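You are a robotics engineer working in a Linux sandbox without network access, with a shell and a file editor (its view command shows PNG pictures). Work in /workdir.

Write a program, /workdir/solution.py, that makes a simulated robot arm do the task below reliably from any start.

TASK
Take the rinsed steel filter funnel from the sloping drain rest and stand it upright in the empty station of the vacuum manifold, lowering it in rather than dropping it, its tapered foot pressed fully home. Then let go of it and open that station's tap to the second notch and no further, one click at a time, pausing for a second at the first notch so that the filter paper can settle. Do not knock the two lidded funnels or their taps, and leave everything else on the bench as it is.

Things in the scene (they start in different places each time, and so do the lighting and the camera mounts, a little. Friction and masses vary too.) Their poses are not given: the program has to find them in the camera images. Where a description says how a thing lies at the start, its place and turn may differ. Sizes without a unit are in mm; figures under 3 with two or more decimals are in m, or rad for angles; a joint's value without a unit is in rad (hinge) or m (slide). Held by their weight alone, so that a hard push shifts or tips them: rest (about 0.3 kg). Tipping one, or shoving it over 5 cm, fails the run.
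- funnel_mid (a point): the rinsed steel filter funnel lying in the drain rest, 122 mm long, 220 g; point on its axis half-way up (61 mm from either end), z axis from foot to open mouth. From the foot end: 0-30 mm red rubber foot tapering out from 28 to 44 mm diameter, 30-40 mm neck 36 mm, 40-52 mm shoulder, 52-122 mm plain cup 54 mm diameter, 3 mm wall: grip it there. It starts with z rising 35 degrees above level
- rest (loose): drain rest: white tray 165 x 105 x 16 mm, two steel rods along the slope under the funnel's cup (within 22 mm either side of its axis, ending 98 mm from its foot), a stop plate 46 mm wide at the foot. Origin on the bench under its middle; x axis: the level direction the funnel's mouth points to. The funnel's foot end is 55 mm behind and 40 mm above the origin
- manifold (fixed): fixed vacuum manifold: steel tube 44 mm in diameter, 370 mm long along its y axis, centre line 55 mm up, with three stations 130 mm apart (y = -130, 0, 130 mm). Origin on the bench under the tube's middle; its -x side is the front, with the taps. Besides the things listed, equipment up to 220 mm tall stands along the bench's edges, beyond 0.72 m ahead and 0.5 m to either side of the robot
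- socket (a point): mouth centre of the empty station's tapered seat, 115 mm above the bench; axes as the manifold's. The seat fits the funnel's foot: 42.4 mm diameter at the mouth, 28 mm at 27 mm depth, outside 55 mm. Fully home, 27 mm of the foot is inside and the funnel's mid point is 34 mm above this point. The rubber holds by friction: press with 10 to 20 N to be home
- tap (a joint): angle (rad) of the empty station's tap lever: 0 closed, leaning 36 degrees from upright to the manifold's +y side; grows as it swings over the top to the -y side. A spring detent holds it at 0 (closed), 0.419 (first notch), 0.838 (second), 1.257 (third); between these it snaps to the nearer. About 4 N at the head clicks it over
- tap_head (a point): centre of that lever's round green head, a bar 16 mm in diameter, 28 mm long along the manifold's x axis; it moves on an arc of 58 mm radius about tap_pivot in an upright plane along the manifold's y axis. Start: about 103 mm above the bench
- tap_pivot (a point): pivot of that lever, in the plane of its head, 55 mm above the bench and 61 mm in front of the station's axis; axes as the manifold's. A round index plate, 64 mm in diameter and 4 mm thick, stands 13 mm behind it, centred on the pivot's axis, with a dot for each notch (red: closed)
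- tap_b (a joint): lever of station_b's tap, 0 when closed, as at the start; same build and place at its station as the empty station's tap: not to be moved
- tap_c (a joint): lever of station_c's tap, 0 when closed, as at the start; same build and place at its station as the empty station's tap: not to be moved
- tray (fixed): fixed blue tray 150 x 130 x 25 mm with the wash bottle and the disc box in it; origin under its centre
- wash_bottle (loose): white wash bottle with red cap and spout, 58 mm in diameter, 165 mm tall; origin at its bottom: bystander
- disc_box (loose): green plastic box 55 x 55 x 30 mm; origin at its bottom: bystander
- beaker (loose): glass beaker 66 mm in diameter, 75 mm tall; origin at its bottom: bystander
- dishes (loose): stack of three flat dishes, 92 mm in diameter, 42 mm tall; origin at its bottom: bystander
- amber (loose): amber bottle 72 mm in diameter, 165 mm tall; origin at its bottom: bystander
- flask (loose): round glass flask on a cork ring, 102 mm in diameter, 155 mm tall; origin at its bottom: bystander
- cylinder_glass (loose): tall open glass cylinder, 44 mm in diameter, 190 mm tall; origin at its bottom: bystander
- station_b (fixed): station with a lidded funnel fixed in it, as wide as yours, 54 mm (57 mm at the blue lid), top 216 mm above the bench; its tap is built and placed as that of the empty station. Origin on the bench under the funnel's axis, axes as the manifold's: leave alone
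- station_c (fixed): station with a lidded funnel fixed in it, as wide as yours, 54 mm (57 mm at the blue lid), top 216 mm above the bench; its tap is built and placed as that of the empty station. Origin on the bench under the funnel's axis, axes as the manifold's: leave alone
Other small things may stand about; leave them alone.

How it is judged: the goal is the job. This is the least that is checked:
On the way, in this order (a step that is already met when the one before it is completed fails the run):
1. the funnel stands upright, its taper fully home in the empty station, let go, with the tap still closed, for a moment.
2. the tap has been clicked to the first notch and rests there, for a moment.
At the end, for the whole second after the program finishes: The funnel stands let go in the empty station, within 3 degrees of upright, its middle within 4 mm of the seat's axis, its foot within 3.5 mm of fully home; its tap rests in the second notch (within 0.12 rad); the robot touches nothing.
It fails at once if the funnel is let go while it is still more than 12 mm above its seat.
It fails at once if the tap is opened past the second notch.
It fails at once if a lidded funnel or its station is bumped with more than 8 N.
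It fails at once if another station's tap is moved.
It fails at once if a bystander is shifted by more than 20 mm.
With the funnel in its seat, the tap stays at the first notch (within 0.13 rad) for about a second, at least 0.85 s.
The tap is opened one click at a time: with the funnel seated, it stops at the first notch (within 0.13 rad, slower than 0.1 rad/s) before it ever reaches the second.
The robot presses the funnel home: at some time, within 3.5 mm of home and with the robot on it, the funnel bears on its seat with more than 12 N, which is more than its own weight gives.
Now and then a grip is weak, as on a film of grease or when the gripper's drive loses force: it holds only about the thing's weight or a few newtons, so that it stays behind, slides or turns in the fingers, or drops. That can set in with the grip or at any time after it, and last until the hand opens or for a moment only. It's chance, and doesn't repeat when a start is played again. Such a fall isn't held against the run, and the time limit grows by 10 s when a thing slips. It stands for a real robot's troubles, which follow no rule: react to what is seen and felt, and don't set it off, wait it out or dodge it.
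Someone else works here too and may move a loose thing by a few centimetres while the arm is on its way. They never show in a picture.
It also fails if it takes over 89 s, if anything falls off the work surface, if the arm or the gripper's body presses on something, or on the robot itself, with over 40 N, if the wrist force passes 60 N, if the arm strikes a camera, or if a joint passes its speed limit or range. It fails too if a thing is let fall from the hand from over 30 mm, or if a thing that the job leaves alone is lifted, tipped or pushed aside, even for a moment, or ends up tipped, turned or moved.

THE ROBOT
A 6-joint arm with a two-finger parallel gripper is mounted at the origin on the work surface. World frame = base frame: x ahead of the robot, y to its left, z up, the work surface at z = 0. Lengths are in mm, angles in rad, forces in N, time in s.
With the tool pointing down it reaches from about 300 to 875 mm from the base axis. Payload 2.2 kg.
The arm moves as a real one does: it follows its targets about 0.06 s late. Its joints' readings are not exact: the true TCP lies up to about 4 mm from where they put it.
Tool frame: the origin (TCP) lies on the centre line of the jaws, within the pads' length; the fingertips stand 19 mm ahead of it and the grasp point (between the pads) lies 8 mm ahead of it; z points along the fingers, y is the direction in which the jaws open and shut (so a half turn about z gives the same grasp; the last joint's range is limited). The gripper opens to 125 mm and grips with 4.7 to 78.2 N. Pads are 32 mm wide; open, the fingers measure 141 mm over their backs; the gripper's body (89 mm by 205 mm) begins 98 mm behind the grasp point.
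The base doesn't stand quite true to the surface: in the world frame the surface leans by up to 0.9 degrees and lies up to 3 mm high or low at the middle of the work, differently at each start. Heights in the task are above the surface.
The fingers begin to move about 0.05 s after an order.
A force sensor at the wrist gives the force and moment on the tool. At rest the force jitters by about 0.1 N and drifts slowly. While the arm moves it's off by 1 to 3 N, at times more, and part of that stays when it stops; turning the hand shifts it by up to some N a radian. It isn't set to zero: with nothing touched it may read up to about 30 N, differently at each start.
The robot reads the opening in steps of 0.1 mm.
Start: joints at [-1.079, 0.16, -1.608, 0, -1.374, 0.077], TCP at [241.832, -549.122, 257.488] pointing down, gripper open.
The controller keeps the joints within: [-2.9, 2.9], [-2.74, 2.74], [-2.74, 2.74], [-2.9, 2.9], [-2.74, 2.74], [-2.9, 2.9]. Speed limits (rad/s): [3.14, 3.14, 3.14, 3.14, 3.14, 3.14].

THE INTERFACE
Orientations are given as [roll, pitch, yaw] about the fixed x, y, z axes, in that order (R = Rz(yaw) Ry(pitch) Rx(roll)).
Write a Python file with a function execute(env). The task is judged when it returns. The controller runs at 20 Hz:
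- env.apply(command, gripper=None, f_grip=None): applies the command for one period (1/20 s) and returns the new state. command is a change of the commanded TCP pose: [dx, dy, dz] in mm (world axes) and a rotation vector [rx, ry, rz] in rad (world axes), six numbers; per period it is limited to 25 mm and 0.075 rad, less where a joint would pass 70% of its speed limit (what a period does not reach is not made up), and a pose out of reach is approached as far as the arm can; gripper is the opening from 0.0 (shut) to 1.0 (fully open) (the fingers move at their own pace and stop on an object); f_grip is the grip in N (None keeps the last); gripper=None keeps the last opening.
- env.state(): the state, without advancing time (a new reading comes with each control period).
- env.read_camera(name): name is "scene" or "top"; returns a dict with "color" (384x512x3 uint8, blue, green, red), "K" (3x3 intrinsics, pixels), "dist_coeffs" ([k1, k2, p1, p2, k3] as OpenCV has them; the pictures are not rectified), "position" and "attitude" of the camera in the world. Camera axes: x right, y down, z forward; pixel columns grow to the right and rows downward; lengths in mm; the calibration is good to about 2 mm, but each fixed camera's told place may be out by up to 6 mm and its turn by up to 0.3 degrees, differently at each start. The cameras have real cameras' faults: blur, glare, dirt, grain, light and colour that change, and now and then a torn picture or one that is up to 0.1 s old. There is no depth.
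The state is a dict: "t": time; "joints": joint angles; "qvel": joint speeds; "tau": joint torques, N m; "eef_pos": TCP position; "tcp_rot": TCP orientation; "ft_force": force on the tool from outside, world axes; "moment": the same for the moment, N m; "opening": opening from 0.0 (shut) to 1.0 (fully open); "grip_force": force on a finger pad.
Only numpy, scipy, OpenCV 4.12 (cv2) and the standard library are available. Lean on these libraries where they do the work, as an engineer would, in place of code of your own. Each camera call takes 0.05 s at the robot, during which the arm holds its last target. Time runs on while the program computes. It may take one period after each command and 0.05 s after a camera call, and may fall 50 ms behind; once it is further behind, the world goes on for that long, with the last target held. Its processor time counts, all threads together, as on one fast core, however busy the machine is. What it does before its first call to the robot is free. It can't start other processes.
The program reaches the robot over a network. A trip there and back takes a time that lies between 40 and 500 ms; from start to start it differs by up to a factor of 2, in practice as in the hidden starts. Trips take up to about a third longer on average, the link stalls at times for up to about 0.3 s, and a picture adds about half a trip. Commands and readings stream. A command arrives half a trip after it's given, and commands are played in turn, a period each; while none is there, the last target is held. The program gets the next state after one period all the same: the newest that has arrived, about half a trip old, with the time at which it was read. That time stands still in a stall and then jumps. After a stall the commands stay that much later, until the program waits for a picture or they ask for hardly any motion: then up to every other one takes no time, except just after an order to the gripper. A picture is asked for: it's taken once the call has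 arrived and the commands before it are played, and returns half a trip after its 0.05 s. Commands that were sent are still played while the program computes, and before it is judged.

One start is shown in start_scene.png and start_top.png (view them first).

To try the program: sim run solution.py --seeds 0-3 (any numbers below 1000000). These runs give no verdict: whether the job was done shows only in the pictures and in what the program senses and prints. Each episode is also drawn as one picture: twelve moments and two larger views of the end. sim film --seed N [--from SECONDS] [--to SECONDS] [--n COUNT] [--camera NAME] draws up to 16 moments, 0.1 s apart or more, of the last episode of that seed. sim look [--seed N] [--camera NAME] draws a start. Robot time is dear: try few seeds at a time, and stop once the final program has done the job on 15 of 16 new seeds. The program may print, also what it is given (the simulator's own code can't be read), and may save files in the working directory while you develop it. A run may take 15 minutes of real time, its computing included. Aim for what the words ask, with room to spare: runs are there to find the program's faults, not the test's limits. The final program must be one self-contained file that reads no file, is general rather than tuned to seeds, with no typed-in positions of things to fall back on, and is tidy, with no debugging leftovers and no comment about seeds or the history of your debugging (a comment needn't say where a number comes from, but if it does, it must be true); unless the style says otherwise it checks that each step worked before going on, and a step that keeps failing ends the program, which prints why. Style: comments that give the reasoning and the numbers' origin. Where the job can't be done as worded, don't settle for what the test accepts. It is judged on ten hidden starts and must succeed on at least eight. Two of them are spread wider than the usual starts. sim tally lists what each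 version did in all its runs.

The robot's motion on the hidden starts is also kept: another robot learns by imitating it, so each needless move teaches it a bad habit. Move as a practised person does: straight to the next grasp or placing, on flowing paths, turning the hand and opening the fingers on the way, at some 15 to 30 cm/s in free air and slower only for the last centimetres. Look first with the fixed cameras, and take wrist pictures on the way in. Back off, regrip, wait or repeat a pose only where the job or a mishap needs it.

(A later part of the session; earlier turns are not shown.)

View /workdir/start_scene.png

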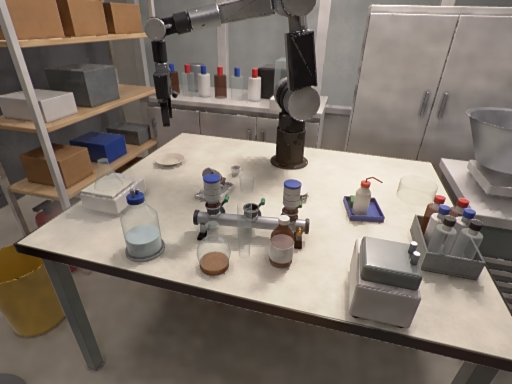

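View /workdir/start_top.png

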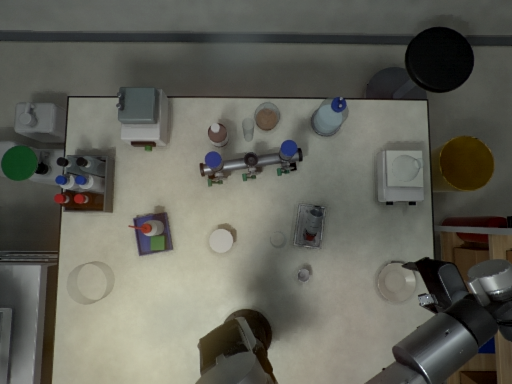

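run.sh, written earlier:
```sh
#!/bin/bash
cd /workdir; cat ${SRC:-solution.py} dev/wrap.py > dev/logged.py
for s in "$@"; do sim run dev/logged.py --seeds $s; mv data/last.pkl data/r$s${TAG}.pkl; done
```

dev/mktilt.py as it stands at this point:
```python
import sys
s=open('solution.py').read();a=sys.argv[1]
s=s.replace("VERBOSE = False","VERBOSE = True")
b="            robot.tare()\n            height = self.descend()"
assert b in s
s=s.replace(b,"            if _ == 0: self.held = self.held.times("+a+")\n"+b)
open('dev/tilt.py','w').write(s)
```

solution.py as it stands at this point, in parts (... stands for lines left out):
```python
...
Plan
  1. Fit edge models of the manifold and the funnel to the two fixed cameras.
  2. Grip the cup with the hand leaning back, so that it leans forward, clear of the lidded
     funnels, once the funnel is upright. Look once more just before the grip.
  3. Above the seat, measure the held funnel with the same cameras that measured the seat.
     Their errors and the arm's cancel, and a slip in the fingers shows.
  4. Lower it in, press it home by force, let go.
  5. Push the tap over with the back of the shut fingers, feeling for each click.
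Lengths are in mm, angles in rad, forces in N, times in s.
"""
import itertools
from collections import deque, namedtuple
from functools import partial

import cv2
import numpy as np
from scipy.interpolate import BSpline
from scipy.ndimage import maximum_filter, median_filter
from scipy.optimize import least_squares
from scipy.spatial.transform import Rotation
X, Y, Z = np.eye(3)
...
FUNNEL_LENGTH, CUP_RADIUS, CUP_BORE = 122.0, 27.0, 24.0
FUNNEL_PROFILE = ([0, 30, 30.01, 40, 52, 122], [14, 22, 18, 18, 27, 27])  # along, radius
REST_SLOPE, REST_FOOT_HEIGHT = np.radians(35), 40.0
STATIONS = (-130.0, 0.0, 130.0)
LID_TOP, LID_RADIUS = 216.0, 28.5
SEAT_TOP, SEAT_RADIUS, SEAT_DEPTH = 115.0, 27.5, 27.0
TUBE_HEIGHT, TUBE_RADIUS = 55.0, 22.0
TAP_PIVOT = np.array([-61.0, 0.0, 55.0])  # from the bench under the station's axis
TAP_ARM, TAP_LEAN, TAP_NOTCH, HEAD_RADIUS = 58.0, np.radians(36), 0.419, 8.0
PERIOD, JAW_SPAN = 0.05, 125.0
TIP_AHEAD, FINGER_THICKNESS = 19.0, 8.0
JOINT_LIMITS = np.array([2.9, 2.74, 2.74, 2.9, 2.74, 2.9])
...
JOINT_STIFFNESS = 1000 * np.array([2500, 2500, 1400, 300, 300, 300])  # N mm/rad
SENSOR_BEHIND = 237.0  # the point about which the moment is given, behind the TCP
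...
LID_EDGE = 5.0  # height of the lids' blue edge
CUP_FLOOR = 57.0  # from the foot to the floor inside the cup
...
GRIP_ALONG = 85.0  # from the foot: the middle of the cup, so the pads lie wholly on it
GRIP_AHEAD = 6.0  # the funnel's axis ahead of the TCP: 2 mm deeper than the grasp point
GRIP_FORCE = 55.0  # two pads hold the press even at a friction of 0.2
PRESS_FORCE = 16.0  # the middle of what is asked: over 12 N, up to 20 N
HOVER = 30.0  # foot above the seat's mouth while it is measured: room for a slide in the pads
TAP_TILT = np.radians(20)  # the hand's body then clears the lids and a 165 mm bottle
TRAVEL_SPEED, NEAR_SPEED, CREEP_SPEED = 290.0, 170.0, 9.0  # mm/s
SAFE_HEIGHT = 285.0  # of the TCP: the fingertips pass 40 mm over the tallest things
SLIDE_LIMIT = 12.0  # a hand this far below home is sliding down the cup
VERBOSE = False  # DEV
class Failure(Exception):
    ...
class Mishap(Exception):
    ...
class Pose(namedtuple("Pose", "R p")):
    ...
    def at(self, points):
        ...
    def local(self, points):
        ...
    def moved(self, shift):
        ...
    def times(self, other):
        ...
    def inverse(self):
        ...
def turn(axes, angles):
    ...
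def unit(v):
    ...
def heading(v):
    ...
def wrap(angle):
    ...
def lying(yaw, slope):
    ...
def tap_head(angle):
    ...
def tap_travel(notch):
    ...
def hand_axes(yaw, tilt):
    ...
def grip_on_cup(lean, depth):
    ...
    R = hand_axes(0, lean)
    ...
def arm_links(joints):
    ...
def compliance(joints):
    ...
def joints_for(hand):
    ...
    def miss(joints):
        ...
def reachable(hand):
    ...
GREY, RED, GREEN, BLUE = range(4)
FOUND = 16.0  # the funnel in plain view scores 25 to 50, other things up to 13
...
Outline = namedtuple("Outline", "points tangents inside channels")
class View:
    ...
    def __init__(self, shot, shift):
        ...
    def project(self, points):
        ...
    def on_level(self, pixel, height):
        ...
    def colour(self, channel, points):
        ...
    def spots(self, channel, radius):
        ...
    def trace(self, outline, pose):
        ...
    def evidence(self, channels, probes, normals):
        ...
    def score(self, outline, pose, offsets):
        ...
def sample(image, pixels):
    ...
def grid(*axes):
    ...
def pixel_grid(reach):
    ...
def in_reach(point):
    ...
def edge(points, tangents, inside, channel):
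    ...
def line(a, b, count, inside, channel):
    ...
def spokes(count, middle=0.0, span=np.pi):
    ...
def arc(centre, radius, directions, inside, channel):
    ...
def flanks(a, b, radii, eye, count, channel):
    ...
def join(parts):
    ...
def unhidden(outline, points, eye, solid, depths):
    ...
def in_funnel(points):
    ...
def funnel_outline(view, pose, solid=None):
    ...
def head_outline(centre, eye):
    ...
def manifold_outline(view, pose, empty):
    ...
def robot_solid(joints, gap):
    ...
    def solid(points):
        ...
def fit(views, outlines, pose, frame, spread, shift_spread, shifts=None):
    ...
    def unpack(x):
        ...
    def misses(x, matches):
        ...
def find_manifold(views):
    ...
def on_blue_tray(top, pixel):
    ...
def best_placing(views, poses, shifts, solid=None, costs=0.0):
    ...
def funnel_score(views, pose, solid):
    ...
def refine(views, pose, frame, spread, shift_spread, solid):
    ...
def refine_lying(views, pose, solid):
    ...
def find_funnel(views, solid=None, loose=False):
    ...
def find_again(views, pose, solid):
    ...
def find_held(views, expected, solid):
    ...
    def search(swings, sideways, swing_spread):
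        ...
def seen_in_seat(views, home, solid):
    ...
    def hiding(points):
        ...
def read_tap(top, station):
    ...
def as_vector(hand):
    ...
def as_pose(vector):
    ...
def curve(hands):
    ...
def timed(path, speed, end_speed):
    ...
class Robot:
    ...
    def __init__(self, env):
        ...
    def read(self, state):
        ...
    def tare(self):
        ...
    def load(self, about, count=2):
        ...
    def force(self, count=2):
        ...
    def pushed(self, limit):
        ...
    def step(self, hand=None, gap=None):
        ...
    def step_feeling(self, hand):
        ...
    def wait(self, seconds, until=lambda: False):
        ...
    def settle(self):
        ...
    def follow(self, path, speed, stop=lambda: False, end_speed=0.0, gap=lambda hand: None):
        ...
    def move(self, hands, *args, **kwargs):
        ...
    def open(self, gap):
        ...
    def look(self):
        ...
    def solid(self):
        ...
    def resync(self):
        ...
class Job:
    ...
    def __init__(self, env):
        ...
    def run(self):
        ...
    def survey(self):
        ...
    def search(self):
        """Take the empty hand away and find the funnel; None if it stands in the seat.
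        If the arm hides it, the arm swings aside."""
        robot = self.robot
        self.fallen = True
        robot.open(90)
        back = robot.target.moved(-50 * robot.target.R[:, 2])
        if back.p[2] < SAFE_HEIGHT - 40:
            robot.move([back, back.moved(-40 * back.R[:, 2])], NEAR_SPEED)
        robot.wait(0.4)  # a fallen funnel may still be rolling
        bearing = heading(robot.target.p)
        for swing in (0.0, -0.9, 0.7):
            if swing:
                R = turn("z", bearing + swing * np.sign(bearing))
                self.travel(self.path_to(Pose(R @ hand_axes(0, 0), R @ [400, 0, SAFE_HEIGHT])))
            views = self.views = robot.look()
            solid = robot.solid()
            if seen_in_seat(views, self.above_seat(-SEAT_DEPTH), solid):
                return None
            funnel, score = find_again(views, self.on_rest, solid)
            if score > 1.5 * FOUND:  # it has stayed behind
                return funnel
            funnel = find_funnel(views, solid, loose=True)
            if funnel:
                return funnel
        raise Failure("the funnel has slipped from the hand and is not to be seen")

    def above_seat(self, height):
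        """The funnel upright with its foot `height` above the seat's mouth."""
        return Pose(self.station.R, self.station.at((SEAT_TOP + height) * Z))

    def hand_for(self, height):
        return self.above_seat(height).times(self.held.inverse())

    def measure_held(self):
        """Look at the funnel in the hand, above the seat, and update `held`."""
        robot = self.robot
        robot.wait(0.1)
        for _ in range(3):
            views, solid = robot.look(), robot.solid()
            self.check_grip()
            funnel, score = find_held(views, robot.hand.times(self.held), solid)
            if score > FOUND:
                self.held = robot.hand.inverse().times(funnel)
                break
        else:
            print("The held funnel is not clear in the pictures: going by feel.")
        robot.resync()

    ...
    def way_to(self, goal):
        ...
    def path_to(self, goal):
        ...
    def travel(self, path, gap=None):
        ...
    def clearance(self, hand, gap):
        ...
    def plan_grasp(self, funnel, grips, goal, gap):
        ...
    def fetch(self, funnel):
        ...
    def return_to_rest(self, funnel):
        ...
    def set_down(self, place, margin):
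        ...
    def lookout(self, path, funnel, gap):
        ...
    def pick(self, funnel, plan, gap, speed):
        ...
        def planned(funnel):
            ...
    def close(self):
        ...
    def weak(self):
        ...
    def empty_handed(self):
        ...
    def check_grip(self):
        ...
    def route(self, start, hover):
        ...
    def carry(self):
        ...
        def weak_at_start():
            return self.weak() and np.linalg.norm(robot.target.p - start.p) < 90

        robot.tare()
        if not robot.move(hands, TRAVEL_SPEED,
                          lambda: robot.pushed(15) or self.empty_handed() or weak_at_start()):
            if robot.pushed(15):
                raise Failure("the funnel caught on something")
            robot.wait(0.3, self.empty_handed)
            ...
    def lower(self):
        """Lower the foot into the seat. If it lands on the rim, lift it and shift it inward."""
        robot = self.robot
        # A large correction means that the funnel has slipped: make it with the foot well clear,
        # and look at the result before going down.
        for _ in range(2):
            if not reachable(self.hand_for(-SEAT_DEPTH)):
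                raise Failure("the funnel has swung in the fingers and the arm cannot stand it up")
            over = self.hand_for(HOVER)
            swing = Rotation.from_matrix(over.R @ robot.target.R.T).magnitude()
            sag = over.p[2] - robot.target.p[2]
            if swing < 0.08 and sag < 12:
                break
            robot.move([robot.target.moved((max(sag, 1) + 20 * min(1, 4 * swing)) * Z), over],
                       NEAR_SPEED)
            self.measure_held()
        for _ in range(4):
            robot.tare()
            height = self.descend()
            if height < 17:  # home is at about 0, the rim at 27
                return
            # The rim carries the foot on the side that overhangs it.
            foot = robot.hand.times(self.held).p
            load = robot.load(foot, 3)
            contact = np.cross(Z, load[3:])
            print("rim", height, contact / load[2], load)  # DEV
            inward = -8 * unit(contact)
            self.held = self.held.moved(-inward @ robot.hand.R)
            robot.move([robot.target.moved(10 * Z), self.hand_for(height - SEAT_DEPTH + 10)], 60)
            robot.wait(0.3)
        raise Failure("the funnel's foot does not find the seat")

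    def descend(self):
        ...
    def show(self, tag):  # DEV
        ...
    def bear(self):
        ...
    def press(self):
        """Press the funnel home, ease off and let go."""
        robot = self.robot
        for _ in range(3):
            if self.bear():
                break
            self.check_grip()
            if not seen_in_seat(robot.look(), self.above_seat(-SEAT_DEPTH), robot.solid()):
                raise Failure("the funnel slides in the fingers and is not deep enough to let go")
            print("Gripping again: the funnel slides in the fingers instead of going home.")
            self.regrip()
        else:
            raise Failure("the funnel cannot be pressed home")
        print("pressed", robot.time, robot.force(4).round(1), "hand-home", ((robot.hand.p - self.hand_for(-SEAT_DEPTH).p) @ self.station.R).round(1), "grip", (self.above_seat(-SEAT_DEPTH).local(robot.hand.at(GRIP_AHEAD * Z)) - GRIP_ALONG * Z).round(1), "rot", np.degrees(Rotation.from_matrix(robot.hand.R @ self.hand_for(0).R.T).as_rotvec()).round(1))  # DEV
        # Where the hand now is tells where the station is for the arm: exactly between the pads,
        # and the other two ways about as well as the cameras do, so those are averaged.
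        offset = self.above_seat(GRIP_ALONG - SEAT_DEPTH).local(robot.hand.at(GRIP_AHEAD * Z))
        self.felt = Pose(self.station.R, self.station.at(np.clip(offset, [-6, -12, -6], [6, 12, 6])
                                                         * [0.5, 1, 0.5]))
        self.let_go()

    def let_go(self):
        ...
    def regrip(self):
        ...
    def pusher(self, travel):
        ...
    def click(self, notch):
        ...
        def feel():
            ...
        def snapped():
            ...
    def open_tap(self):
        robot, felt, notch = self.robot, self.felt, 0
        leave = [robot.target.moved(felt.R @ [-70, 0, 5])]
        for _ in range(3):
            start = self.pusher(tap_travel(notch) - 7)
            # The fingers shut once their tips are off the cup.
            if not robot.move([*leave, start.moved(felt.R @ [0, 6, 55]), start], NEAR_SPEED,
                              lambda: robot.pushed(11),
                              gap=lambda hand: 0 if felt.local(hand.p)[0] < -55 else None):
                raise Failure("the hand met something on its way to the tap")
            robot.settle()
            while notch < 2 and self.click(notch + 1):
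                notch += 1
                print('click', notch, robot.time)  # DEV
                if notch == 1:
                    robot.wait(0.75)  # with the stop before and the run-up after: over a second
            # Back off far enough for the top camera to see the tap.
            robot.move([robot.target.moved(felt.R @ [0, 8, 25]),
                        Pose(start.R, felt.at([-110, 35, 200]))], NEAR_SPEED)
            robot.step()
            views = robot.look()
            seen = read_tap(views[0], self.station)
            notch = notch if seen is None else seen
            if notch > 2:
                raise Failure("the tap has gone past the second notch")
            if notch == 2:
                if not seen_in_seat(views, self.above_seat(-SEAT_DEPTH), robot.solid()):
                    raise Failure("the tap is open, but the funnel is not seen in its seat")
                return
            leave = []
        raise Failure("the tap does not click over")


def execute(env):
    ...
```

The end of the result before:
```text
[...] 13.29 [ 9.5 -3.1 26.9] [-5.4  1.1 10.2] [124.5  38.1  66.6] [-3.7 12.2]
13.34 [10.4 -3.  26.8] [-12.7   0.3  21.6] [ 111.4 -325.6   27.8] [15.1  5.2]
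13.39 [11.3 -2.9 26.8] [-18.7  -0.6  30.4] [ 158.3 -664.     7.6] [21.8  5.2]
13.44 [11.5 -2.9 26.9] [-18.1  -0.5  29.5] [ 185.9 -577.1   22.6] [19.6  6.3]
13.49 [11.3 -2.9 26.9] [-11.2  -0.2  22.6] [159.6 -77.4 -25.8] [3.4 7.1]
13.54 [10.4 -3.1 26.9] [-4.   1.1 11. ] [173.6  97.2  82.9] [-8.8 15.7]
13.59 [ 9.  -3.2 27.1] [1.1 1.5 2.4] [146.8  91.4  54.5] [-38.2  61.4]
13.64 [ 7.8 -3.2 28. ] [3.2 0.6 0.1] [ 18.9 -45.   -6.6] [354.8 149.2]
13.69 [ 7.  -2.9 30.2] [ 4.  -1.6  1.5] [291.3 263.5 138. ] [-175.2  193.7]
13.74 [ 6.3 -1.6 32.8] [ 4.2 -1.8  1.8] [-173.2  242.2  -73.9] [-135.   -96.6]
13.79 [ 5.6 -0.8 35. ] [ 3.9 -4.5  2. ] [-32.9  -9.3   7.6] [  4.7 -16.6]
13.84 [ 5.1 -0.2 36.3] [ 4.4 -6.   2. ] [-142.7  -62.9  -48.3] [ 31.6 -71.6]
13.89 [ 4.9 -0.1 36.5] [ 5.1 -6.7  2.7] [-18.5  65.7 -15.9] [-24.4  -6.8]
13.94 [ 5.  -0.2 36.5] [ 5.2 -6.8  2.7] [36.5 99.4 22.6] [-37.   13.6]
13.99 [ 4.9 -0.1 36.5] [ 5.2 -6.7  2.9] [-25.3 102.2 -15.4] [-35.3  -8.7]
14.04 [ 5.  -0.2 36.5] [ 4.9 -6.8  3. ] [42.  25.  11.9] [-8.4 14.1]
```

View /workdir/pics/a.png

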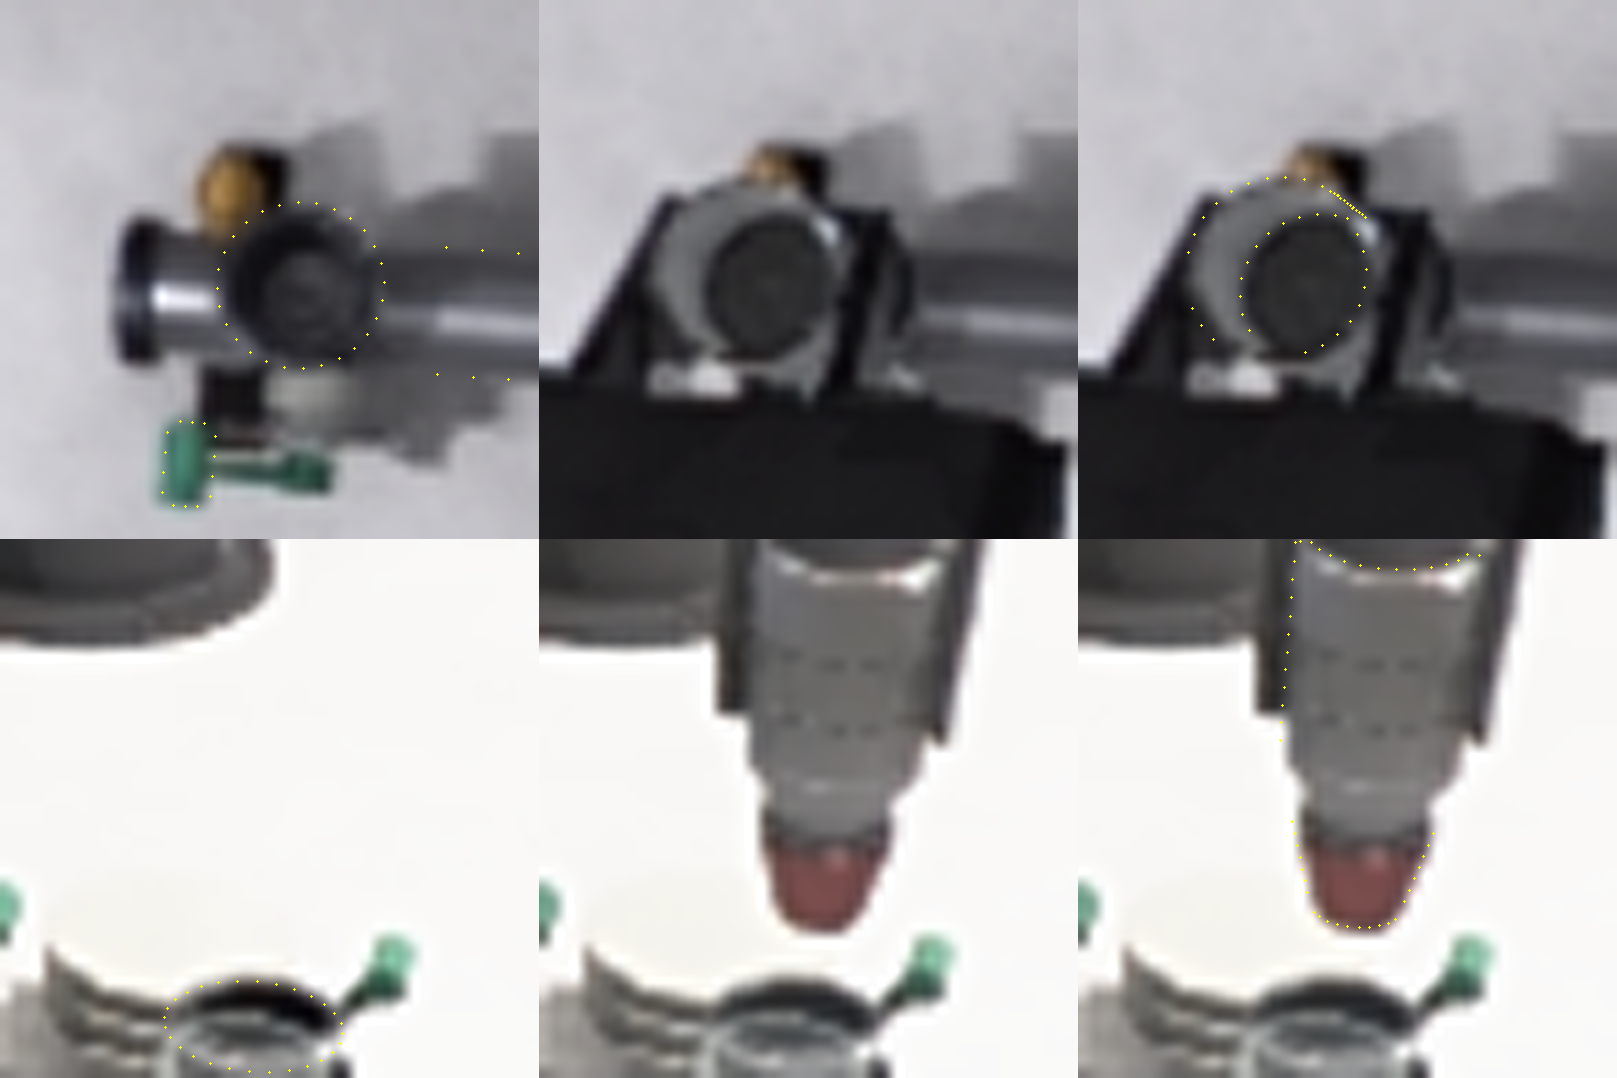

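```bash
cd /workdir; python3 - <<'E'
s=open('solution.py').read()
def rep(a,b,n=None):
    global s
    assert a in s,a
    s=s.replace(a,b)
rep('''            # The rim carries the foot on the side that overhangs it.
''','''            # Either the foot is on the rim, or the funnel has slid down in the pads and is home.
            if self.seated():
                self.held = self.held.moved(-height * self.station.R[:, 2] @ robot.hand.R)
                return
            self.check_grip()
            # The rim carries the foot on the side that overhangs it.
''')
rep("load = robot.load(foot, 3)\n            contact = np.cross(Z, load[3:])","load = robot.load(foot)\n            contact = np.cross(Z, load[3:])")
rep("if not seen_in_seat(robot.look(), self.above_seat(-SEAT_DEPTH), robot.solid()):","if not self.seated():")
rep("if not seen_in_seat(views, self.above_seat(-SEAT_DEPTH), robot.solid()):","if not self.seated(views):")
rep("if seen_in_seat(views, self.above_seat(-SEAT_DEPTH), solid):","if self.seated(views):")
rep('''    def measure_held''','''    def seated(self, views=None):
        robot = self.robot
        return seen_in_seat(views or robot.look(), self.above_seat(-SEAT_DEPTH), robot.solid())

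    def measure_held''')
rep('''            if robot.pushed(15):
                raise Failure("the funnel caught on something")
''','''            if robot.pushed(15) and not self.empty_handed():
                raise Failure("the funnel caught on something")
''')
open('solution.py','w').write(s)
E
F='grep -v -e ^1.run -e printed: -e drawn -e manifold -e funnel.\['
echo "open 45 2 55.5" > dev/fault.txt; TAG=s dev/run.sh 17 | cut -c1-200| $F
echo "open 28 2 55.5" > dev/fault.txt; TAG=s dev/run.sh 18 | cut -c1-200| $F; : > dev/fault.txt
python3 dev/mktilt.py "Pose(np.eye(3), np.array([9.,-6,0]))"; sed -i 's/^VERBOSE = True/VERBOSE = False/' dev/tilt.py; SRC=dev/tilt.py TAG=r dev/run.sh 19 | cut -c1-200| $F
```

```text
seed 17: ran (17.64 s, 0.44 s of it while the program computed)
  peaks (forces smoothed over 0.04 s; joint_speed as a share of its limit): {'wrist_N': 38.72, 'joint_speed': 0.28}
    plan 15 [180.  20.  28.] 160
    lookout 0
    again 37.7 36.3 [1.8 1.1 0.9] -2.6
    grip 6.15 53.9 55 [ 1.7 -1.5  2.2]
      held 34.9 [-11.5   3.    6.7] [-0.4 -0. ]
      held 35.6 [-10.5   4.    1.6] [ 1.6 -0. ]
      seated 25.6 [-2.  2.  3.]
    pressed 10.6667 [-1.  -0.8 16.4] hand-home [-3.2  0.2 -0. ] grip [ 8.9 -2.9 27. ] rot [-0.2 -3.2 -0.1]
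    click 1 13.5167
    click 2 15.1167
    tap [-0.01  -0.011  0.191 -0.004]
      seated 42.3 [-2.  2.  3.]
    Done: the funnel is seated and its tap is at the second notch.
seed 18: ran (19.25 s, 0.62 s of it while the program computed)
  peaks (forces smoothed over 0.04 s; joint_speed as a share of its limit): {'wrist_N': 13.83, 'joint_speed': 0.26}
    plan 15 [180.  20.  14.] 38
    lookout 0
    again 42.8 42.0 [-0.3  0.2 -0.5] -0.6
    grip 6.325 54.2 55 [ 1.3 -2.1  2.4]
      held 23.7 [ -1.4   5.5 -20.7] [-0.9  0. ]
      held 25.6 [ -0.9   5.1 -19.4] [-4.1 -0. ]
      held 23.6 [ 1.2  0.1 -0.1] [-0.5  0. ]
      held 26.8 [ 0.7 -0.1  1.6] [-3.3 -0. ]
    pressed 12.45 [-1.4 -0.  14.7] hand-home [-1.  -0.2  5.6] grip [-0.4 -5.8 26.4] rot [-0.1 -0.2  0.1]
    click 1 15.25
    click 2 16.75
    tap [-0.002 -0.006  0.157 -0.01 ]
      seated 27.9 [0. 0. 6.]
    Done: the funnel is seated and its tap is at the second notch.
seed 19: ran (17.37 s, 0.48 s of it while the program computed)
  peaks (forces smoothed over 0.04 s; joint_speed as a share of its limit): {'wrist_N': 14.41, 'joint_speed': 0.27}
    plan 15 [180.  20. -16.] 242
    lookout 80
    again 34.4 34.6 [-0.1 -0.4 -1. ] 1.0
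    grip 4.1167 54.3 55 [-0.7 -1.6 -0.3]
      held 38.0 [-4.1  3.5  0. ] [-0.3  0.1]
      held 38.3 [-4.1  3.5  0. ] [-0.4  0.1]
    pressed 10.4583 [-2.2 -0.4 15.7] hand-home [ 7.7 -6.3  5.4] grip [ 2.8 -3.8  5.4] rot [ 0.2 -0.3 -0. ]
    click 1 13.2583
    click 2 14.7583
    tap [-0.003 -0.001  0.187  0.003]
      seated 40.8 [-0. -0.  3.]
    Done: the funnel is seated and its tap is at the second notch.
```

```bash
cd /workdir; python3 - <<'E'
import pickle,numpy as np,cv2,glob
def bands(a,b):
    a,b=[cv2.cvtColor(x['color'],cv2.COLOR_BGR2GRAY).astype(np.float32) for x in (a,b)]
    w=cv2.createHanningWindow((110,32),cv2.CV_32F)
    return np.array([cv2.phaseCorrelate(a[r:r+32,:110].copy(),b[r:r+32,:110].copy(),w)[0] for r in range(96,320,32)])
o=[]
for f in sorted(glob.glob('data/s0*.pkl')):
    d=pickle.load(open(f,'rb'))
    for i in (0,1): o.append((np.abs(bands(d[i][1],d[i+2][1])).max(),f,i))
for f in sorted(glob.glob('data/r*.pkl')):
    d=pickle.load(open(f,'rb'))[1]
    for i in range(4,len(d)): o.append((np.median(np.abs(bands(d[2+i%2][1],d[i][1])).max(1)) if 0 else np.sort(np.abs(bands(d[2+i%2][1],d[i][1])).max(1))[-2],f,i))
o.sort(reverse=True);print(len(o),[(round(a,1),f,i) for a,f,i in o[:12]])
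E
cp solution.py dev/sol_dev.py; python3 - <<'E'
import re
s=open('/workdir/solution.py').read()
s=''.join(l for l in s.splitlines(True) if '# DEV' not in l)
def rep(a,b):
    global s
    assert a in s,a
    s=s.replace(a,b)
rep("\n\n\n    def bear","\n\n    def bear")
rep("robot.open(90)","robot.open(max(90, min(robot.gap, JAW_SPAN)))")
rep("robot.pushed(11)","robot.pushed(14)")
rep('''  5. Push the tap over with the back of the shut fingers, feeling for each click.
''','''  5. Push the tap over with the back of the shut fingers, feeling for each click.
A funnel that slips is looked for and taken again; one that has fallen flat goes by way of its rest.
''')
open('/workdir/solution.py','w').write(s)
E
awk 'length>100{print FILENAME": "FNR": "length}' solution.py; wc -l solution.py; python3 -m pyflakes solution.py 2>&1 | head; sed -n '1,/^class Robot/p' solution.py
```

```text
148 [(np.float64(31.2), 'data/r32.pkl', 6), (np.float64(8.7), 'data/r17s.pkl', 4), (np.float64(8.2), 'data/r17s.pkl', 6), (np.float64(7.9), 'data/r17s.pkl', 8), (np.float64(5.6), 'data/r6.pkl', 4), (np.float64(5.0), 'data/r32.pkl', 4), (np.float64(4.6), 'data/r6.pkl', 6), (np.float64(2.6), 'data/s005.pkl', 1), (np.float64(1.7), 'data/r116.pkl', 6), (np.float64(1.7), 'data/r116.pkl', 4), (np.float64(1.5), 'data/r12c.pkl', 10), (np.float64(0.8), 'data/r12c.pkl', 12)]
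solution.py: 170: 101
solution.py: 253: 101
solution.py: 329: 101
solution.py: 829: 101
solution.py: 847: 102
solution.py: 857: 101
solution.py: 867: 101
solution.py: 953: 102
1197 solution.py
"""Seat a filter funnel in a vacuum manifold and open its tap by two clicks.

Plan
  1. Fit edge models of the manifold and the funnel to the two fixed cameras.
  2. Grip the cup with the hand leaning back, so that it leans forward, clear of the lidded
     funnels, once the funnel is upright. Look once more just before the grip.
  3. Above the seat, measure the held funnel with the same cameras that measured the seat.
     Their errors and the arm's cancel, and a slip in the fingers shows.
  4. Lower it in, press it home by force, let go.
  5. Push the tap over with the back of the shut fingers, feeling for each click.
A funnel that slips is looked for and taken again; one that has fallen flat goes by way of its rest.
Lengths are in mm, angles in rad, forces in N, times in s.
"""
import itertools
from collections import deque, namedtuple
from functools import partial

import cv2
import numpy as np
from scipy.interpolate import BSpline
from scipy.ndimage import maximum_filter, median_filter
from scipy.optimize import least_squares
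from scipy.spatial.transform import Rotation

X, Y, Z = np.eye(3)

# Sizes from the task's description.
FUNNEL_LENGTH, CUP_RADIUS, CUP_BORE = 122.0, 27.0, 24.0
FUNNEL_PROFILE = ([0, 30, 30.01, 40, 52, 122], [14, 22, 18, 18, 27, 27])  # along, radius
REST_SLOPE, REST_FOOT_HEIGHT = np.radians(35), 40.0
STATIONS = (-130.0, 0.0, 130.0)
LID_TOP, LID_RADIUS = 216.0, 28.5
SEAT_TOP, SEAT_RADIUS, SEAT_DEPTH = 115.0, 27.5, 27.0
TUBE_HEIGHT, TUBE_RADIUS = 55.0, 22.0
TAP_PIVOT = np.array([-61.0, 0.0, 55.0])  # from the bench under the station's axis
TAP_ARM, TAP_LEAN, TAP_NOTCH, HEAD_RADIUS = 58.0, np.radians(36), 0.419, 8.0
PERIOD, JAW_SPAN = 0.05, 125.0
TIP_AHEAD, FINGER_THICKNESS = 19.0, 8.0
JOINT_LIMITS = np.array([2.9, 2.74, 2.74, 2.9, 2.74, 2.9])

# Estimated from the arm's readings in contact.
JOINT_STIFFNESS = 1000 * np.array([2500, 2500, 1400, 300, 300, 300])  # N mm/rad
SENSOR_BEHIND = 237.0  # the point about which the moment is given, behind the TCP

# Judged from the pictures.
LID_EDGE = 5.0  # height of the lids' blue edge
CUP_FLOOR = 57.0  # from the foot to the floor inside the cup

# Choices.
GRIP_ALONG = 85.0  # from the foot: the middle of the cup, so the pads lie wholly on it
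GRIP_AHEAD = 6.0  # the funnel's axis ahead of the TCP: 2 mm deeper than the grasp point
GRIP_FORCE = 55.0  # two pads hold the press even at a friction of 0.2
PRESS_FORCE = 16.0  # the middle of what is asked: over 12 N, up to 20 N
HOVER = 30.0  # foot above the seat's mouth while it is measured: room for a slide in the pads
TAP_TILT = np.radians(20)  # the hand's body then clears the lids and a 165 mm bottle
TRAVEL_SPEED, NEAR_SPEED, CREEP_SPEED = 290.0, 170.0, 9.0  # mm/s
SAFE_HEIGHT = 285.0  # of the TCP: the fingertips pass 40 mm over the tallest things
SLIDE_LIMIT = 12.0  # a hand this far below home is sliding down the cup


class Failure(Exception):
    """A step that could not be done; the text says why."""


class Mishap(Exception):
    """The funnel is not in the hand, and has to be looked for and taken again."""


# ------------------------------------------------------------------ geometry
class Pose(namedtuple("Pose", "R p")):
    """A rigid frame: rotation matrix and origin."""

    def at(self, points):
        return np.asarray(points) @ self.R.T + self.p

    def local(self, points):
        return (np.asarray(points) - self.p) @ self.R

    def moved(self, shift):
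        return Pose(self.R, self.p + shift)

    def times(self, other):
        return Pose(self.R @ other.R, self.at(other.p))

    def inverse(self):
        return Pose(self.R.T, -self.p @ self.R)


def turn(axes, angles):
    return Rotation.from_euler(axes, angles).as_matrix()


def unit(v):
    return v / np.linalg.norm(v, axis=-1, keepdims=True)


def heading(v):
    return np.arctan2(v[1], v[0])


def wrap(angle):
    return (angle + np.pi) % (2 * np.pi) - np.pi


def lying(yaw, slope):
    """Axes of a funnel whose mouth (z) points to `yaw` and rises by `slope`; y is level."""
    return turn("yz", [np.pi / 2 - slope, yaw])


def tap_head(angle):
    """Centre of a tap's head in its station's frame."""
    lean = TAP_LEAN - angle
    return TAP_PIVOT + TAP_ARM * np.array([0.0, np.sin(lean), np.cos(lean)])


def tap_travel(notch):
    """How far sideways a tap's head has moved from closed to `notch`."""
    return (tap_head(0) - tap_head(notch * TAP_NOTCH))[1]


def hand_axes(yaw, tilt):
    """Fingers pointing down, swung by `tilt` towards `yaw`; the jaws' direction is level."""
    return turn("xyz", [np.pi, -tilt, yaw])


def grip_on_cup(lean, depth):
    """The funnel's pose in a hand that holds it with its axis `depth` ahead of the TCP."""
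    R = hand_axes(0, lean)
    return Pose(R, GRIP_ALONG * Z - depth * R[:, 2]).inverse()


def arm_links(joints):
    """Elbow, wrist and TCP pose. The link sizes were fitted to the robot's own readings."""
    links = [(2, 1, [0, 15.86, 339.56]), (1, 1, [0, 0, 404.13]), (1, -1, [0, 0, 544.37]),
             (2, 1, [0, -61.81, 0]), (1, -1, [0, 0, 374.43]), (2, 1, [0, 0, 0])]
    R, p, points = np.eye(3), np.zeros(3), []
    for (axis, sign, offset), angle in zip(links, joints):
        R = R @ cv2.Rodrigues(sign * angle * np.eye(3)[axis])[0]
        p = p + R @ offset
        points.append(p)
    return points[1], points[2], Pose(R * [-1, -1, 1], p)


def compliance(joints):
    """How far the TCP yields (mm, rad) to a force and moment on it (N, N mm)."""
    hand, columns = arm_links(joints)[2], []
    for nudge in 1e-5 * np.eye(6):
        moved = arm_links(joints + nudge)[2]
        spin = Rotation.from_matrix(moved.R @ hand.R.T).as_rotvec()
        columns.append(np.r_[moved.p - hand.p, spin] / 1e-5)
    jacobian = np.transpose(columns)
    return jacobian / JOINT_STIFFNESS @ jacobian.T


def joints_for(hand):
    """Joint angles, elbow up, that come nearest to a TCP pose."""
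    def miss(joints):
        tcp = arm_links(joints)[2]
        return np.r_[(tcp.p - hand.p) / 300, (tcp.R - hand.R).ravel()]

    base = heading(hand.p)
    guess = [base, 0.2, -1.8, 0, -1.1, wrap(base - heading(hand.R[:, 0]))]
    return wrap(least_squares(miss, guess, method="lm", xtol=1e-4, max_nfev=120).x)


def reachable(hand):
    """Whether the arm gets there, off its limits and with neither elbow nor wrist straight."""
    joints = joints_for(hand)
    return (np.linalg.norm(arm_links(joints)[2].p - hand.p) < 0.5
            and np.all(abs(joints) < JOINT_LIMITS - 0.04) and joints[2] < -0.3 and joints[4] < -0.25)


# -------------------------------------------------------------------- vision
GREY, RED, GREEN, BLUE = range(4)
FOUND = 16.0  # the funnel in plain view scores 25 to 50, other things up to 13

# Edge points of a thing in its own frame, each with the step to the next, a point on the inner
# side of the edge and the map in which the edge shows.
Outline = namedtuple("Outline", "points tangents inside channels")


class View:
    """One rectified picture, split into a brightness map and three colour maps."""

    def __init__(self, shot, shift):
        self.K = np.asarray(shot["K"], float)
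        self.pose = Pose(turn("xyz", shot["attitude"]), np.asarray(shot["position"], float))
        self.shift = np.array(shift, float)  # pixels; makes up for the error of the told pose
        image = cv2.undistort(shot["color"], self.K, np.asarray(shot["dist_coeffs"]))
        image = image.astype(np.float32)
        # The middle of both pictures is mostly neutral bench, which gives the white balance.
        white = np.median(image[130:300:4, 130:380:4].reshape(-1, 3), axis=0)
        b, g, r = cv2.split(image * (170 / np.maximum(white, 1)).astype(np.float32))
        level = (b + g + r) / 3 + 60  # the offset keeps the grain in dark parts down
        self.maps = [np.log(level), (r - np.maximum(g, b) - abs(g - b) / 2) / level,
                     (g - (2 * r + b) / 3) / level, (b - (r + g) / 2) / level]
        self.slopes = [cv2.merge(np.gradient(cv2.GaussianBlur(m, (0, 0), 0.6))[::-1])
                       for m in self.maps]

    def project(self, points):
        c = self.pose.local(points)
        return c[..., :2] / c[..., 2:] * self.K.diagonal()[:2] + self.K[:2, 2] + self.shift

    def on_level(self, pixel, height):
        """The point at `height` that is seen at `pixel`."""
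        ray = self.pose.R @ np.linalg.solve(self.K, np.r_[pixel - self.shift, 1])
        return self.pose.p + ray * (height - self.pose.p[2]) / ray[2]

    def colour(self, channel, points):
        return sample(self.maps[channel], self.project(points).reshape(1, -1, 2))[0]

    def spots(self, channel, radius):
        """Pixels of the colour's spots of about `radius` pixels in reach, strongest first."""
        # Counting only what exceeds the surroundings removes the cast of a coloured lamp.
        m = self.maps[channel]
        cast = median_filter(m[::8, ::8], 9)
        m = np.maximum(m - cv2.resize(cast, m.shape[::-1]), 0)
        spot = cv2.GaussianBlur(m, (0, 0), radius * 0.55) - cv2.GaussianBlur(m, (0, 0), radius)
        peaks = (spot == cv2.dilate(spot, np.ones((2 * radius + 1,) * 2))) & (spot > 0.006)
        pixels = np.argwhere(peaks)[np.argsort(-spot[peaks]), ::-1].astype(float)
        return [pixel for pixel in pixels if in_reach(self.on_level(pixel, 100))]

    def trace(self, outline, pose):
        """Pixels of the outline at `pose`, its outward normals there, and weights: points that
        crowd closer than 1.5 pixels, as on an edge seen end-on, tell nothing new."""
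        pixels = self.project(pose.at(outline.points))
        along = self.project(pose.at(outline.points + outline.tangents)) - pixels
        normals = unit(along)[:, ::-1] * [1, -1]
        outward = pixels - self.project(pose.at(outline.inside))
        normals *= np.where(np.sum(normals * outward, 1) < 0, -1, 1)[:, None]
        weights = np.minimum(np.linalg.norm(along, axis=1) / 1.5, 1)
        return pixels, normals, weights * np.where(outline.channels == RED, 1.6, 1)

    def evidence(self, channels, probes, normals):
        """How clearly (0..1) an edge with each point's normal runs through each of its probes."""
        result = np.zeros(probes.shape[:2], np.float32)
        for channel in np.unique(channels):
            pick = channels == channel
            slope = sample(self.slopes[channel], probes[pick])
            du, dv = slope[..., 0], slope[..., 1]
            nu, nv = normals[pick].T[:, :, None].astype(np.float32)
            # Steel may be lighter or darker than what is behind it; a colour fades outward.
            across = du * nu + dv * nv
            drop = abs(across) if channel == GREY else np.maximum(-across, 0)
            # Saturating early lets an edge count that glare or dirt has made faint.
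            result[pick] = drop / (drop + 0.05) * drop ** 2 / (du ** 2 + dv ** 2 + 1e-9)
        return result

    def score(self, outline, pose, offsets):
        """Summed evidence for the outline, moved by each of the pixel offsets. Clutter alone
        gives about 0.25 a point; that is taken off, so that being hidden costs nothing."""
        pixels, normals, weights = self.trace(outline, pose)
        return weights @ (self.evidence(outline.channels, pixels[:, None] + offsets, normals) - 0.25)


def sample(image, pixels):
    return cv2.remap(image, pixels.astype(np.float32), None, cv2.INTER_CUBIC)


def grid(*axes):
    return np.stack(np.meshgrid(*axes), -1).reshape(-1, len(axes)).astype(float)


def pixel_grid(reach):
    return grid(*[np.arange(-reach, reach + 1)] * 2)


def in_reach(point):
    return point[0] > 100 and abs(point[1]) < 520 and 230 < np.hypot(*point[:2]) < 900


def edge(points, tangents, inside, channel):
    return Outline(points, np.broadcast_to(tangents, points.shape),
                   np.broadcast_to(inside, points.shape), np.full(len(points), channel))


def line(a, b, count, inside, channel):
    return edge(np.linspace(a, b, count), (b - a) / (count - 1), inside, channel)


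def spokes(count, middle=0.0, span=np.pi):
    """Level unit vectors, spread evenly up to `span` to either side of the heading `middle`."""
    a = middle + span * (np.arange(count) * 2 + 1 - count) / count
    return np.stack([np.cos(a), np.sin(a), 0 * a], 1)


def arc(centre, radius, directions, inside, channel):
    step = radius * np.linalg.norm(directions[1] - directions[0])
    return edge(centre + radius * directions, step * directions[:, [1, 0, 2]] * [-1, 1, 0],
                inside, channel)


def flanks(a, b, radii, eye, count, channel):
    """The two sides of the cone from a to b as seen from `eye`."""
    side = unit(np.cross(b - a, eye - a))
    return [line(a + s * radii[0] * side, b + s * radii[1] * side, count, (a + b) / 2, channel)
            for s in (-1, 1)]


def join(parts):
    return Outline(*map(np.concatenate, zip(*parts)))


def unhidden(outline, points, eye, solid, depths):
    """The outline without those of its `points` that have `solid` between them and the eye."""
    keep = ~solid(points[:, None] + unit(eye - points)[:, None] * depths[:, None]).any(1)
    return Outline(*(field[keep] for field in outline))


def in_funnel(points):
    radius = np.interp(points[..., 2], *FUNNEL_PROFILE, left=0, right=0)
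    return np.hypot(points[..., 0], points[..., 1]) < radius - 1


def funnel_outline(view, pose, solid=None):
    """What the view sees of a funnel (origin at the foot's end, z to the mouth) at `pose`."""
    eye = pose.local(view.pose.p)
    mouth, near = FUNNEL_LENGTH * Z, heading(eye)
    outline = join([
        arc(mouth, CUP_RADIUS, spokes(20, near + np.pi, 2.0), 100 * Z, GREY),
        *flanks(54 * Z, 118 * Z, (CUP_RADIUS, CUP_RADIUS), eye, 12, GREY),
        *flanks(3 * Z, 27 * Z, (14.8, 21.2), eye, 7, RED),
        arc(0 * Z, 14, spokes(10, near + (0 if eye[2] > 0 else np.pi), 1.2), 15 * Z, RED)])
    outline = unhidden(outline, outline.points, eye, in_funnel, np.arange(4.0, 130, 6))
    if eye[2] > FUNNEL_LENGTH:
        # Looking into the cup: the near rim's inner edge, and what that leaves of the floor's.
        floor = arc(CUP_FLOOR * Z, CUP_BORE, spokes(28), CUP_FLOOR * Z, GREY)
        share = (FUNNEL_LENGTH - CUP_FLOOR) / (eye[2] - CUP_FLOOR)
        seen = np.linalg.norm(floor.points + share * (eye - floor.points) - mouth, axis=1) < CUP_BORE
        outline = join([outline, Outline(*(field[seen] for field in floor)),
                        arc(mouth, CUP_BORE, spokes(12, near, 1.3), mouth, GREY)])
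    if solid:
        outline = unhidden(outline, pose.at(outline.points), view.pose.p, solid,
                           np.r_[0:60:5, 60:720:20])
    return outline


def head_outline(centre, eye):
    """A tap's head seen from above."""
    return join([*flanks(centre - 10 * X, centre + 10 * X, (HEAD_RADIUS,) * 2, eye, 4, GREEN),
                 *(line(end - 4 * Y, end + 4 * Y, 3, centre, GREEN)
                   for end in (centre - 14 * X, centre + 14 * X))])


def manifold_outline(view, pose, empty):
    eye, parts = pose.local(view.pose.p), []
    for y in STATIONS:
        if y == empty:
            top = y * Y + SEAT_TOP * Z
            parts.append(arc(top, SEAT_RADIUS, spokes(28), top, GREY))
        else:
            # On the camera's side the blue reaches down over the lid's edge.
            top = y * Y + LID_TOP * Z
            near = spokes(16, heading(eye - top), np.pi / 2)
            parts.append(arc(top, LID_RADIUS, -near, top, BLUE))
            parts.append(arc(top - LID_EDGE * Z, LID_RADIUS, near, top, BLUE))
        if eye[2] > np.hypot(*eye[:2]):  # from the side, the funnels often hide the taps
            parts.append(head_outline(y * Y + tap_head(0), eye))
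    for y in (-65, 65):
        middle = y * Y + TUBE_HEIGHT * Z
        parts += flanks(middle - 25 * Y, middle + 25 * Y, (TUBE_RADIUS,) * 2, eye, 5, GREY)
    return join(parts)


def robot_solid(joints, gap):
    """A test for points inside a somewhat generous model of the hand and the forearm."""
    elbow, wrist, hand = arm_links(joints)
    forearm = Pose(Rotation.align_vectors([elbow - wrist], [Z])[0].as_matrix(), wrist)
    finger_middle = (gap + FINGER_THICKNESS) / 2

    def solid(points):
        x, y, z = np.moveaxis(hand.local(points), -1, 0)
        u, v, w = np.moveaxis(forearm.local(points), -1, 0)
        return (((abs(x) < 17) & (abs(abs(y) - finger_middle) < 3.5) & (abs(z + 45) < 65))
                | ((abs(x) < 37) & (abs(y) < 103) & (abs(z + 153) < 50))
                | ((np.hypot(x, y) < 38) & (abs(z + 280) < 100))
                | ((np.hypot(u, v) < np.where(w < 55, 100, 52)) & (w > -60) & (w < 550)))
    return solid


def fit(views, outlines, pose, frame, spread, shift_spread, shifts=None):
    """Move `pose` until the outlines lie on edges in all views.

    `spread` is how far it is expected to be off, along and about the axes of `frame`, and
    `shift_spread` how far each picture is, in pixels. Returns the pose, the pictures' further
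    shifts and each view's mean evidence."""
    scale = np.r_[spread, np.full(2 * len(views), shift_spread)]
    relative = frame.inverse().times(pose)
    steps = np.linspace(-4, 4, 41)

    def unpack(x):
        x = x * scale
        change = Pose(cv2.Rodrigues(x[3:6])[0], x[:3])
        return frame.times(change).times(relative), x[6:].reshape(-1, 2)

    def misses(x, matches):
        moved, shifts = unpack(x)
        return np.concatenate([x] + [
            weight * np.sum((view.project(moved.at(outline.points)) + shift - target) * normals, 1)
            for view, outline, shift, (target, normals, weight)
            in zip(views, outlines, shifts, matches)])

    x = np.zeros(len(scale))
    if shifts is not None:
        x[6:] = np.ravel(shifts) / shift_spread
    for window in (2.0, 1.7, 1.4, 1.2, 1.0, 1.0):  # pixels; narrows as the fit settles
        moved, shifts = unpack(x)
        matches, support = [], []
        for view, outline, shift in zip(views, outlines, shifts):
            pixels, normals, weights = view.trace(outline, moved)
            probes = (pixels + shift)[:, None] + normals[:, None] * steps[:, None]
            evidence = view.evidence(outline.channels, probes, normals)
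            support.append(weights @ evidence[:, len(steps) // 2] / max(weights.sum(), 1))
            peaks = evidence * (evidence == maximum_filter(evidence, (1, 3)))
            peaks[:, [0, -1]] = 0
            peaks *= np.exp(-0.5 * (steps / window) ** 2)
            best = peaks.argmax(1)
            weight = 2 * np.sqrt(weights) * peaks.max(1) / np.hypot(1, 2 * steps[best] / window)
            matches.append((probes[np.arange(len(best)), best], normals, weight))
        x = least_squares(misses, x, args=(matches,), max_nfev=2).x
    return *unpack(x), np.array(support)


def find_manifold(views):
    """The manifold's pose and the y of its empty station, or None. Also aligns the views."""
    top = views[0]
    lids = [top.on_level(pixel, LID_TOP) for pixel in top.spots(BLUE, 9)[:8]]
    guesses = []
    for (a, b), (ya, yb) in itertools.product(itertools.permutations(lids, 2),
                                              itertools.combinations(STATIONS, 2)):
        if abs(np.linalg.norm(b - a) - (yb - ya)) < 14:
            R = turn("z", heading(b - a) - np.pi / 2)
            pose = Pose(R, (a + b) / 2 - R @ [0, (ya + yb) / 2, LID_TOP])
            empty = sum(STATIONS) - ya - yb
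            score = top.score(manifold_outline(top, pose, empty), pose, pixel_grid(1))
            guesses.append((score.max(), pose, empty))
    if not guesses:
        return None
    _, pose, empty = max(guesses, key=lambda guess: guess[0])
    outlines = [manifold_outline(view, pose, empty) for view in views]
    # 6 mm and 0.3 degrees in each camera can put the two pictures some 6 pixels apart.
    offsets = pixel_grid(7)
    shifts = [offsets[view.score(outline, pose, offsets).argmax()]
              for view, outline in zip(views, outlines)]
    pose, shifts, support = fit(views, outlines, pose, pose,
                                [15, 15, 2.5, 0.007, 0.007, 0.05], 1.2, shifts)
    if support[0] < 0.4:
        return None
    for view, shift in zip(views, shifts):
        view.shift += shift
    return pose, empty


def on_blue_tray(top, pixel):
    """Whether a red spot is the wash bottle's cap: the bench below it is then blue."""
    below = top.on_level(pixel, 140) * [1, 1, 0]
    return np.mean(top.colour(BLUE, below + 55 * spokes(24)) > 0.12) > 0.27


def best_placing(views, poses, shifts, solid=None, costs=0.0):
    """Of all `poses`, each moved by all `shifts`, the one the views support best, and its score."""
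    best = (-np.inf, None)
    for pose in poses:
        total, middle = np.zeros(len(shifts)) - costs, pose.at(60 * Z)
        for view in views:
            outline = funnel_outline(view, pose, solid)
            offsets = view.project(middle + shifts) - view.project(middle)
            total += view.score(outline, pose, offsets)
        if total.max() > best[0]:
            best = (total.max(), pose.moved(shifts[total.argmax()]))
    return best


def funnel_score(views, pose, solid):
    return sum(view.score(funnel_outline(view, pose, solid), pose, pixel_grid(0))[0]
               for view in views)


def refine(views, pose, frame, spread, shift_spread, solid):
    """Fit the funnel from a near guess. Gives its pose and its score."""
    outlines = [funnel_outline(view, pose, solid) for view in views]
    pose, *_ = fit(views, outlines, pose, frame, spread, shift_spread)
    return pose, funnel_score(views, pose, solid)


def refine_lying(views, pose, solid):
    """On the rest the funnel's slope and height are known; where it has fallen, only roughly."""
    loose = abs(np.arcsin(pose.R[2, 2]) - REST_SLOPE) > 0.05
    frame = Pose(turn("z", heading(pose.R[:, 2])), pose.at(60 * Z))
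    spread = [8, 8, 5, 0.005, 0.06, 0.1] if loose else [8, 8, 3, 0.005, 0.008, 0.1]
    return refine(views, pose, frame, spread, 0.5, solid)


def find_funnel(views, solid=None, loose=False):
    """Search the whole reach for the lying funnel; None if nothing fits."""
    top = views[0]
    lies = [(REST_SLOPE, REST_FOOT_HEIGHT)]  # slope, height of the foot's end
    if loose:
        lies += [(0.0, CUP_RADIUS), (0.3, 20.0), (-0.25, 57.0)]  # on the bench, or propped up
    shifts = grid(*[np.arange(-7, 8, 3.5)] * 2, [0])
    spots = [pixel for pixel in top.spots(RED, 5) if not on_blue_tray(top, pixel)]
    guesses = []
    for pixel, (slope, height) in itertools.product(spots[:7], lies):
        red = top.on_level(pixel, height + 15 * np.sin(slope))  # the middle of the foot
        axes = [lying(yaw, slope) for yaw in np.radians(np.arange(-180, 180, 10))]
        poses = [Pose(R, red - 15 * R[:, 2]) for R in axes]
        guesses.append(best_placing([top], poses, shifts, solid))
    guesses.sort(key=lambda guess: -guess[0])
    fits = [refine_lying(views, pose, solid) for _, pose in guesses[:len(lies) + 2]]
    pose, score = max(fits, key=lambda found: found[1], default=(None, 0))
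    return pose if score > FOUND else None


def find_again(views, pose, solid):
    """The lying funnel at or near `pose`: someone may have moved it by a few centimetres.
    Gives a pose and its score: `pose` itself unless another fits clearly better."""
    middle = pose.at(60 * Z)
    poses = [Pose(R @ pose.R, middle - 60 * R @ pose.R[:, 2])
             for R in (turn("z", yaw) for yaw in np.radians(np.arange(-24, 25, 8)))]
    stayed, _ = best_placing(views, [pose], grid([-2, 0, 2], [-2, 0, 2], [0]), solid)
    _, guess = best_placing(views, poses, grid(*[np.arange(-60, 61, 4)] * 2, [0]), solid)
    found, moved = refine_lying(views, guess, solid)
    return (found, moved) if moved > max(stayed + 4, 10) else (pose, stayed)


def find_held(views, expected, solid):
    """The funnel in the fingers, and its score. The pads (either side along y) let it only
    slide between them or swing about them."""
    grip = Pose(expected.R, expected.at(GRIP_ALONG * Z))

    def search(swings, sideways, swing_spread):
        steps = grid(np.arange(-12, 13, 2), sideways, np.arange(-39, 22, 3))
        costs = 1.5 * np.sum(np.log1p((steps / 5) ** 2), 1)  # mostly it is within 5 mm
        axes = [grip.R @ turn("y", swing) for swing in swings]
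        poses = [Pose(R, grip.p - GRIP_ALONG * R[:, 2]) for R in axes]
        _, pose = best_placing(views, poses, steps @ grip.R.T, solid, costs)
        frame = Pose(pose.R, pose.at(GRIP_ALONG * Z))
        return refine(views, pose, frame, [6, 6, 6, 0.004, swing_spread, 0.001], 0.3, solid)

    straight = search([0.0], np.arange(-10, 11, 2), 0.015)
    swung = search(np.radians(np.arange(-63, 64, 7)), [expected.local(straight[0].p)[1]], 0.1)
    # A swing is hard to see from these cameras, so it has to fit clearly better.
    return swung if swung[1] > straight[1] + 5 else straight


def seen_in_seat(views, home, solid):
    """Whether the funnel stands in the seat, deep enough to be let go."""
    def hiding(points):
        x, y, z = np.moveaxis(home.local(points), -1, 0)
        return solid(points) | ((np.hypot(x, y) < SEAT_RADIUS) & (z < SEAT_DEPTH))

    shifts = grid([-4, -2, 0, 2, 4], [-2, 0, 2], np.arange(-6, 34, 3)) @ home.R.T
    score, pose = best_placing(views, [home], shifts, hiding)
    return score > FOUND and home.local(pose.p)[2] < 11


def read_tap(top, station):
    """The notch in which the top camera sees the tap's head, or None if it is unclear.
    Only the head's ends are looked at, as the lever and its hub are green too."""
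    ends = grid([-11, -9, 9, 11], [-3, 0, 3], [0])
    green = [top.colour(GREEN, station.at(tap_head(notch * TAP_NOTCH) + ends)).mean()
             for notch in range(4)]
    second, best = np.sort(green)[-2:]
    return int(np.argmax(green)) if best > second + 0.03 else None


# -------------------------------------------------------------------- motion
def as_vector(hand):
    """Position, roll, pitch and yaw. The yaw is taken within half a turn of the arm's own
    heading, so that blending two of these keeps the last joint in its range."""
    roll, pitch, yaw = Rotation.from_matrix(hand.R).as_euler("xyz")
    base = heading(hand.p)
    return np.r_[hand.p, roll % (2 * np.pi), pitch, base + wrap(yaw - base)]


def as_pose(vector):
    return Pose(turn("xyz", vector[3:]), vector[:3])


def curve(hands):
    """A smooth curve from the first pose to the last that rounds off those between."""
    degree = min(2, len(hands) - 1)
    knots = np.r_[[0] * degree, np.linspace(0, 1, len(hands) - degree + 1), [1] * degree]
    return BSpline(knots, [as_vector(hand) for hand in hands], degree)(np.linspace(0, 1, 300))


def timed(path, speed, end_speed):
    """One pose a period along `path`, easing in, round the bends and out."""
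    acceleration = 700.0
    # A turn counts as 350 mm a radian: at most 0.83 rad/s, which the wrist can follow anywhere.
    steps = np.diff(path, axis=0) * [1, 1, 1, 350, 350, 350]
    length = np.maximum(*np.linalg.norm(steps.reshape(-1, 2, 3), axis=2).T) + 1e-6
    bend = np.linalg.norm(np.diff(steps[:, :3] / length[:, None], axis=0), axis=1) / length[1:]
    limit = np.r_[0, np.minimum(speed ** 2, acceleration / (bend + 1e-9)), end_speed ** 2]
    gain = 2 * acceleration * np.r_[0, np.cumsum(length)]
    v = np.sqrt(np.minimum(np.minimum.accumulate(limit - gain) + gain,
                           np.minimum.accumulate((limit + gain)[::-1])[::-1] - gain).clip(0))
    clock = np.r_[0, np.cumsum(2 * length / (v[1:] + v[:-1]))]
    ticks = np.linspace(0, clock[-1], int(np.ceil(clock[-1] / PERIOD)) + 1)[1:]
    rows = np.stack([np.interp(ticks, clock, column) for column in path.T], 1)
    return [as_pose(row) for row in rows]


class Robot:
```

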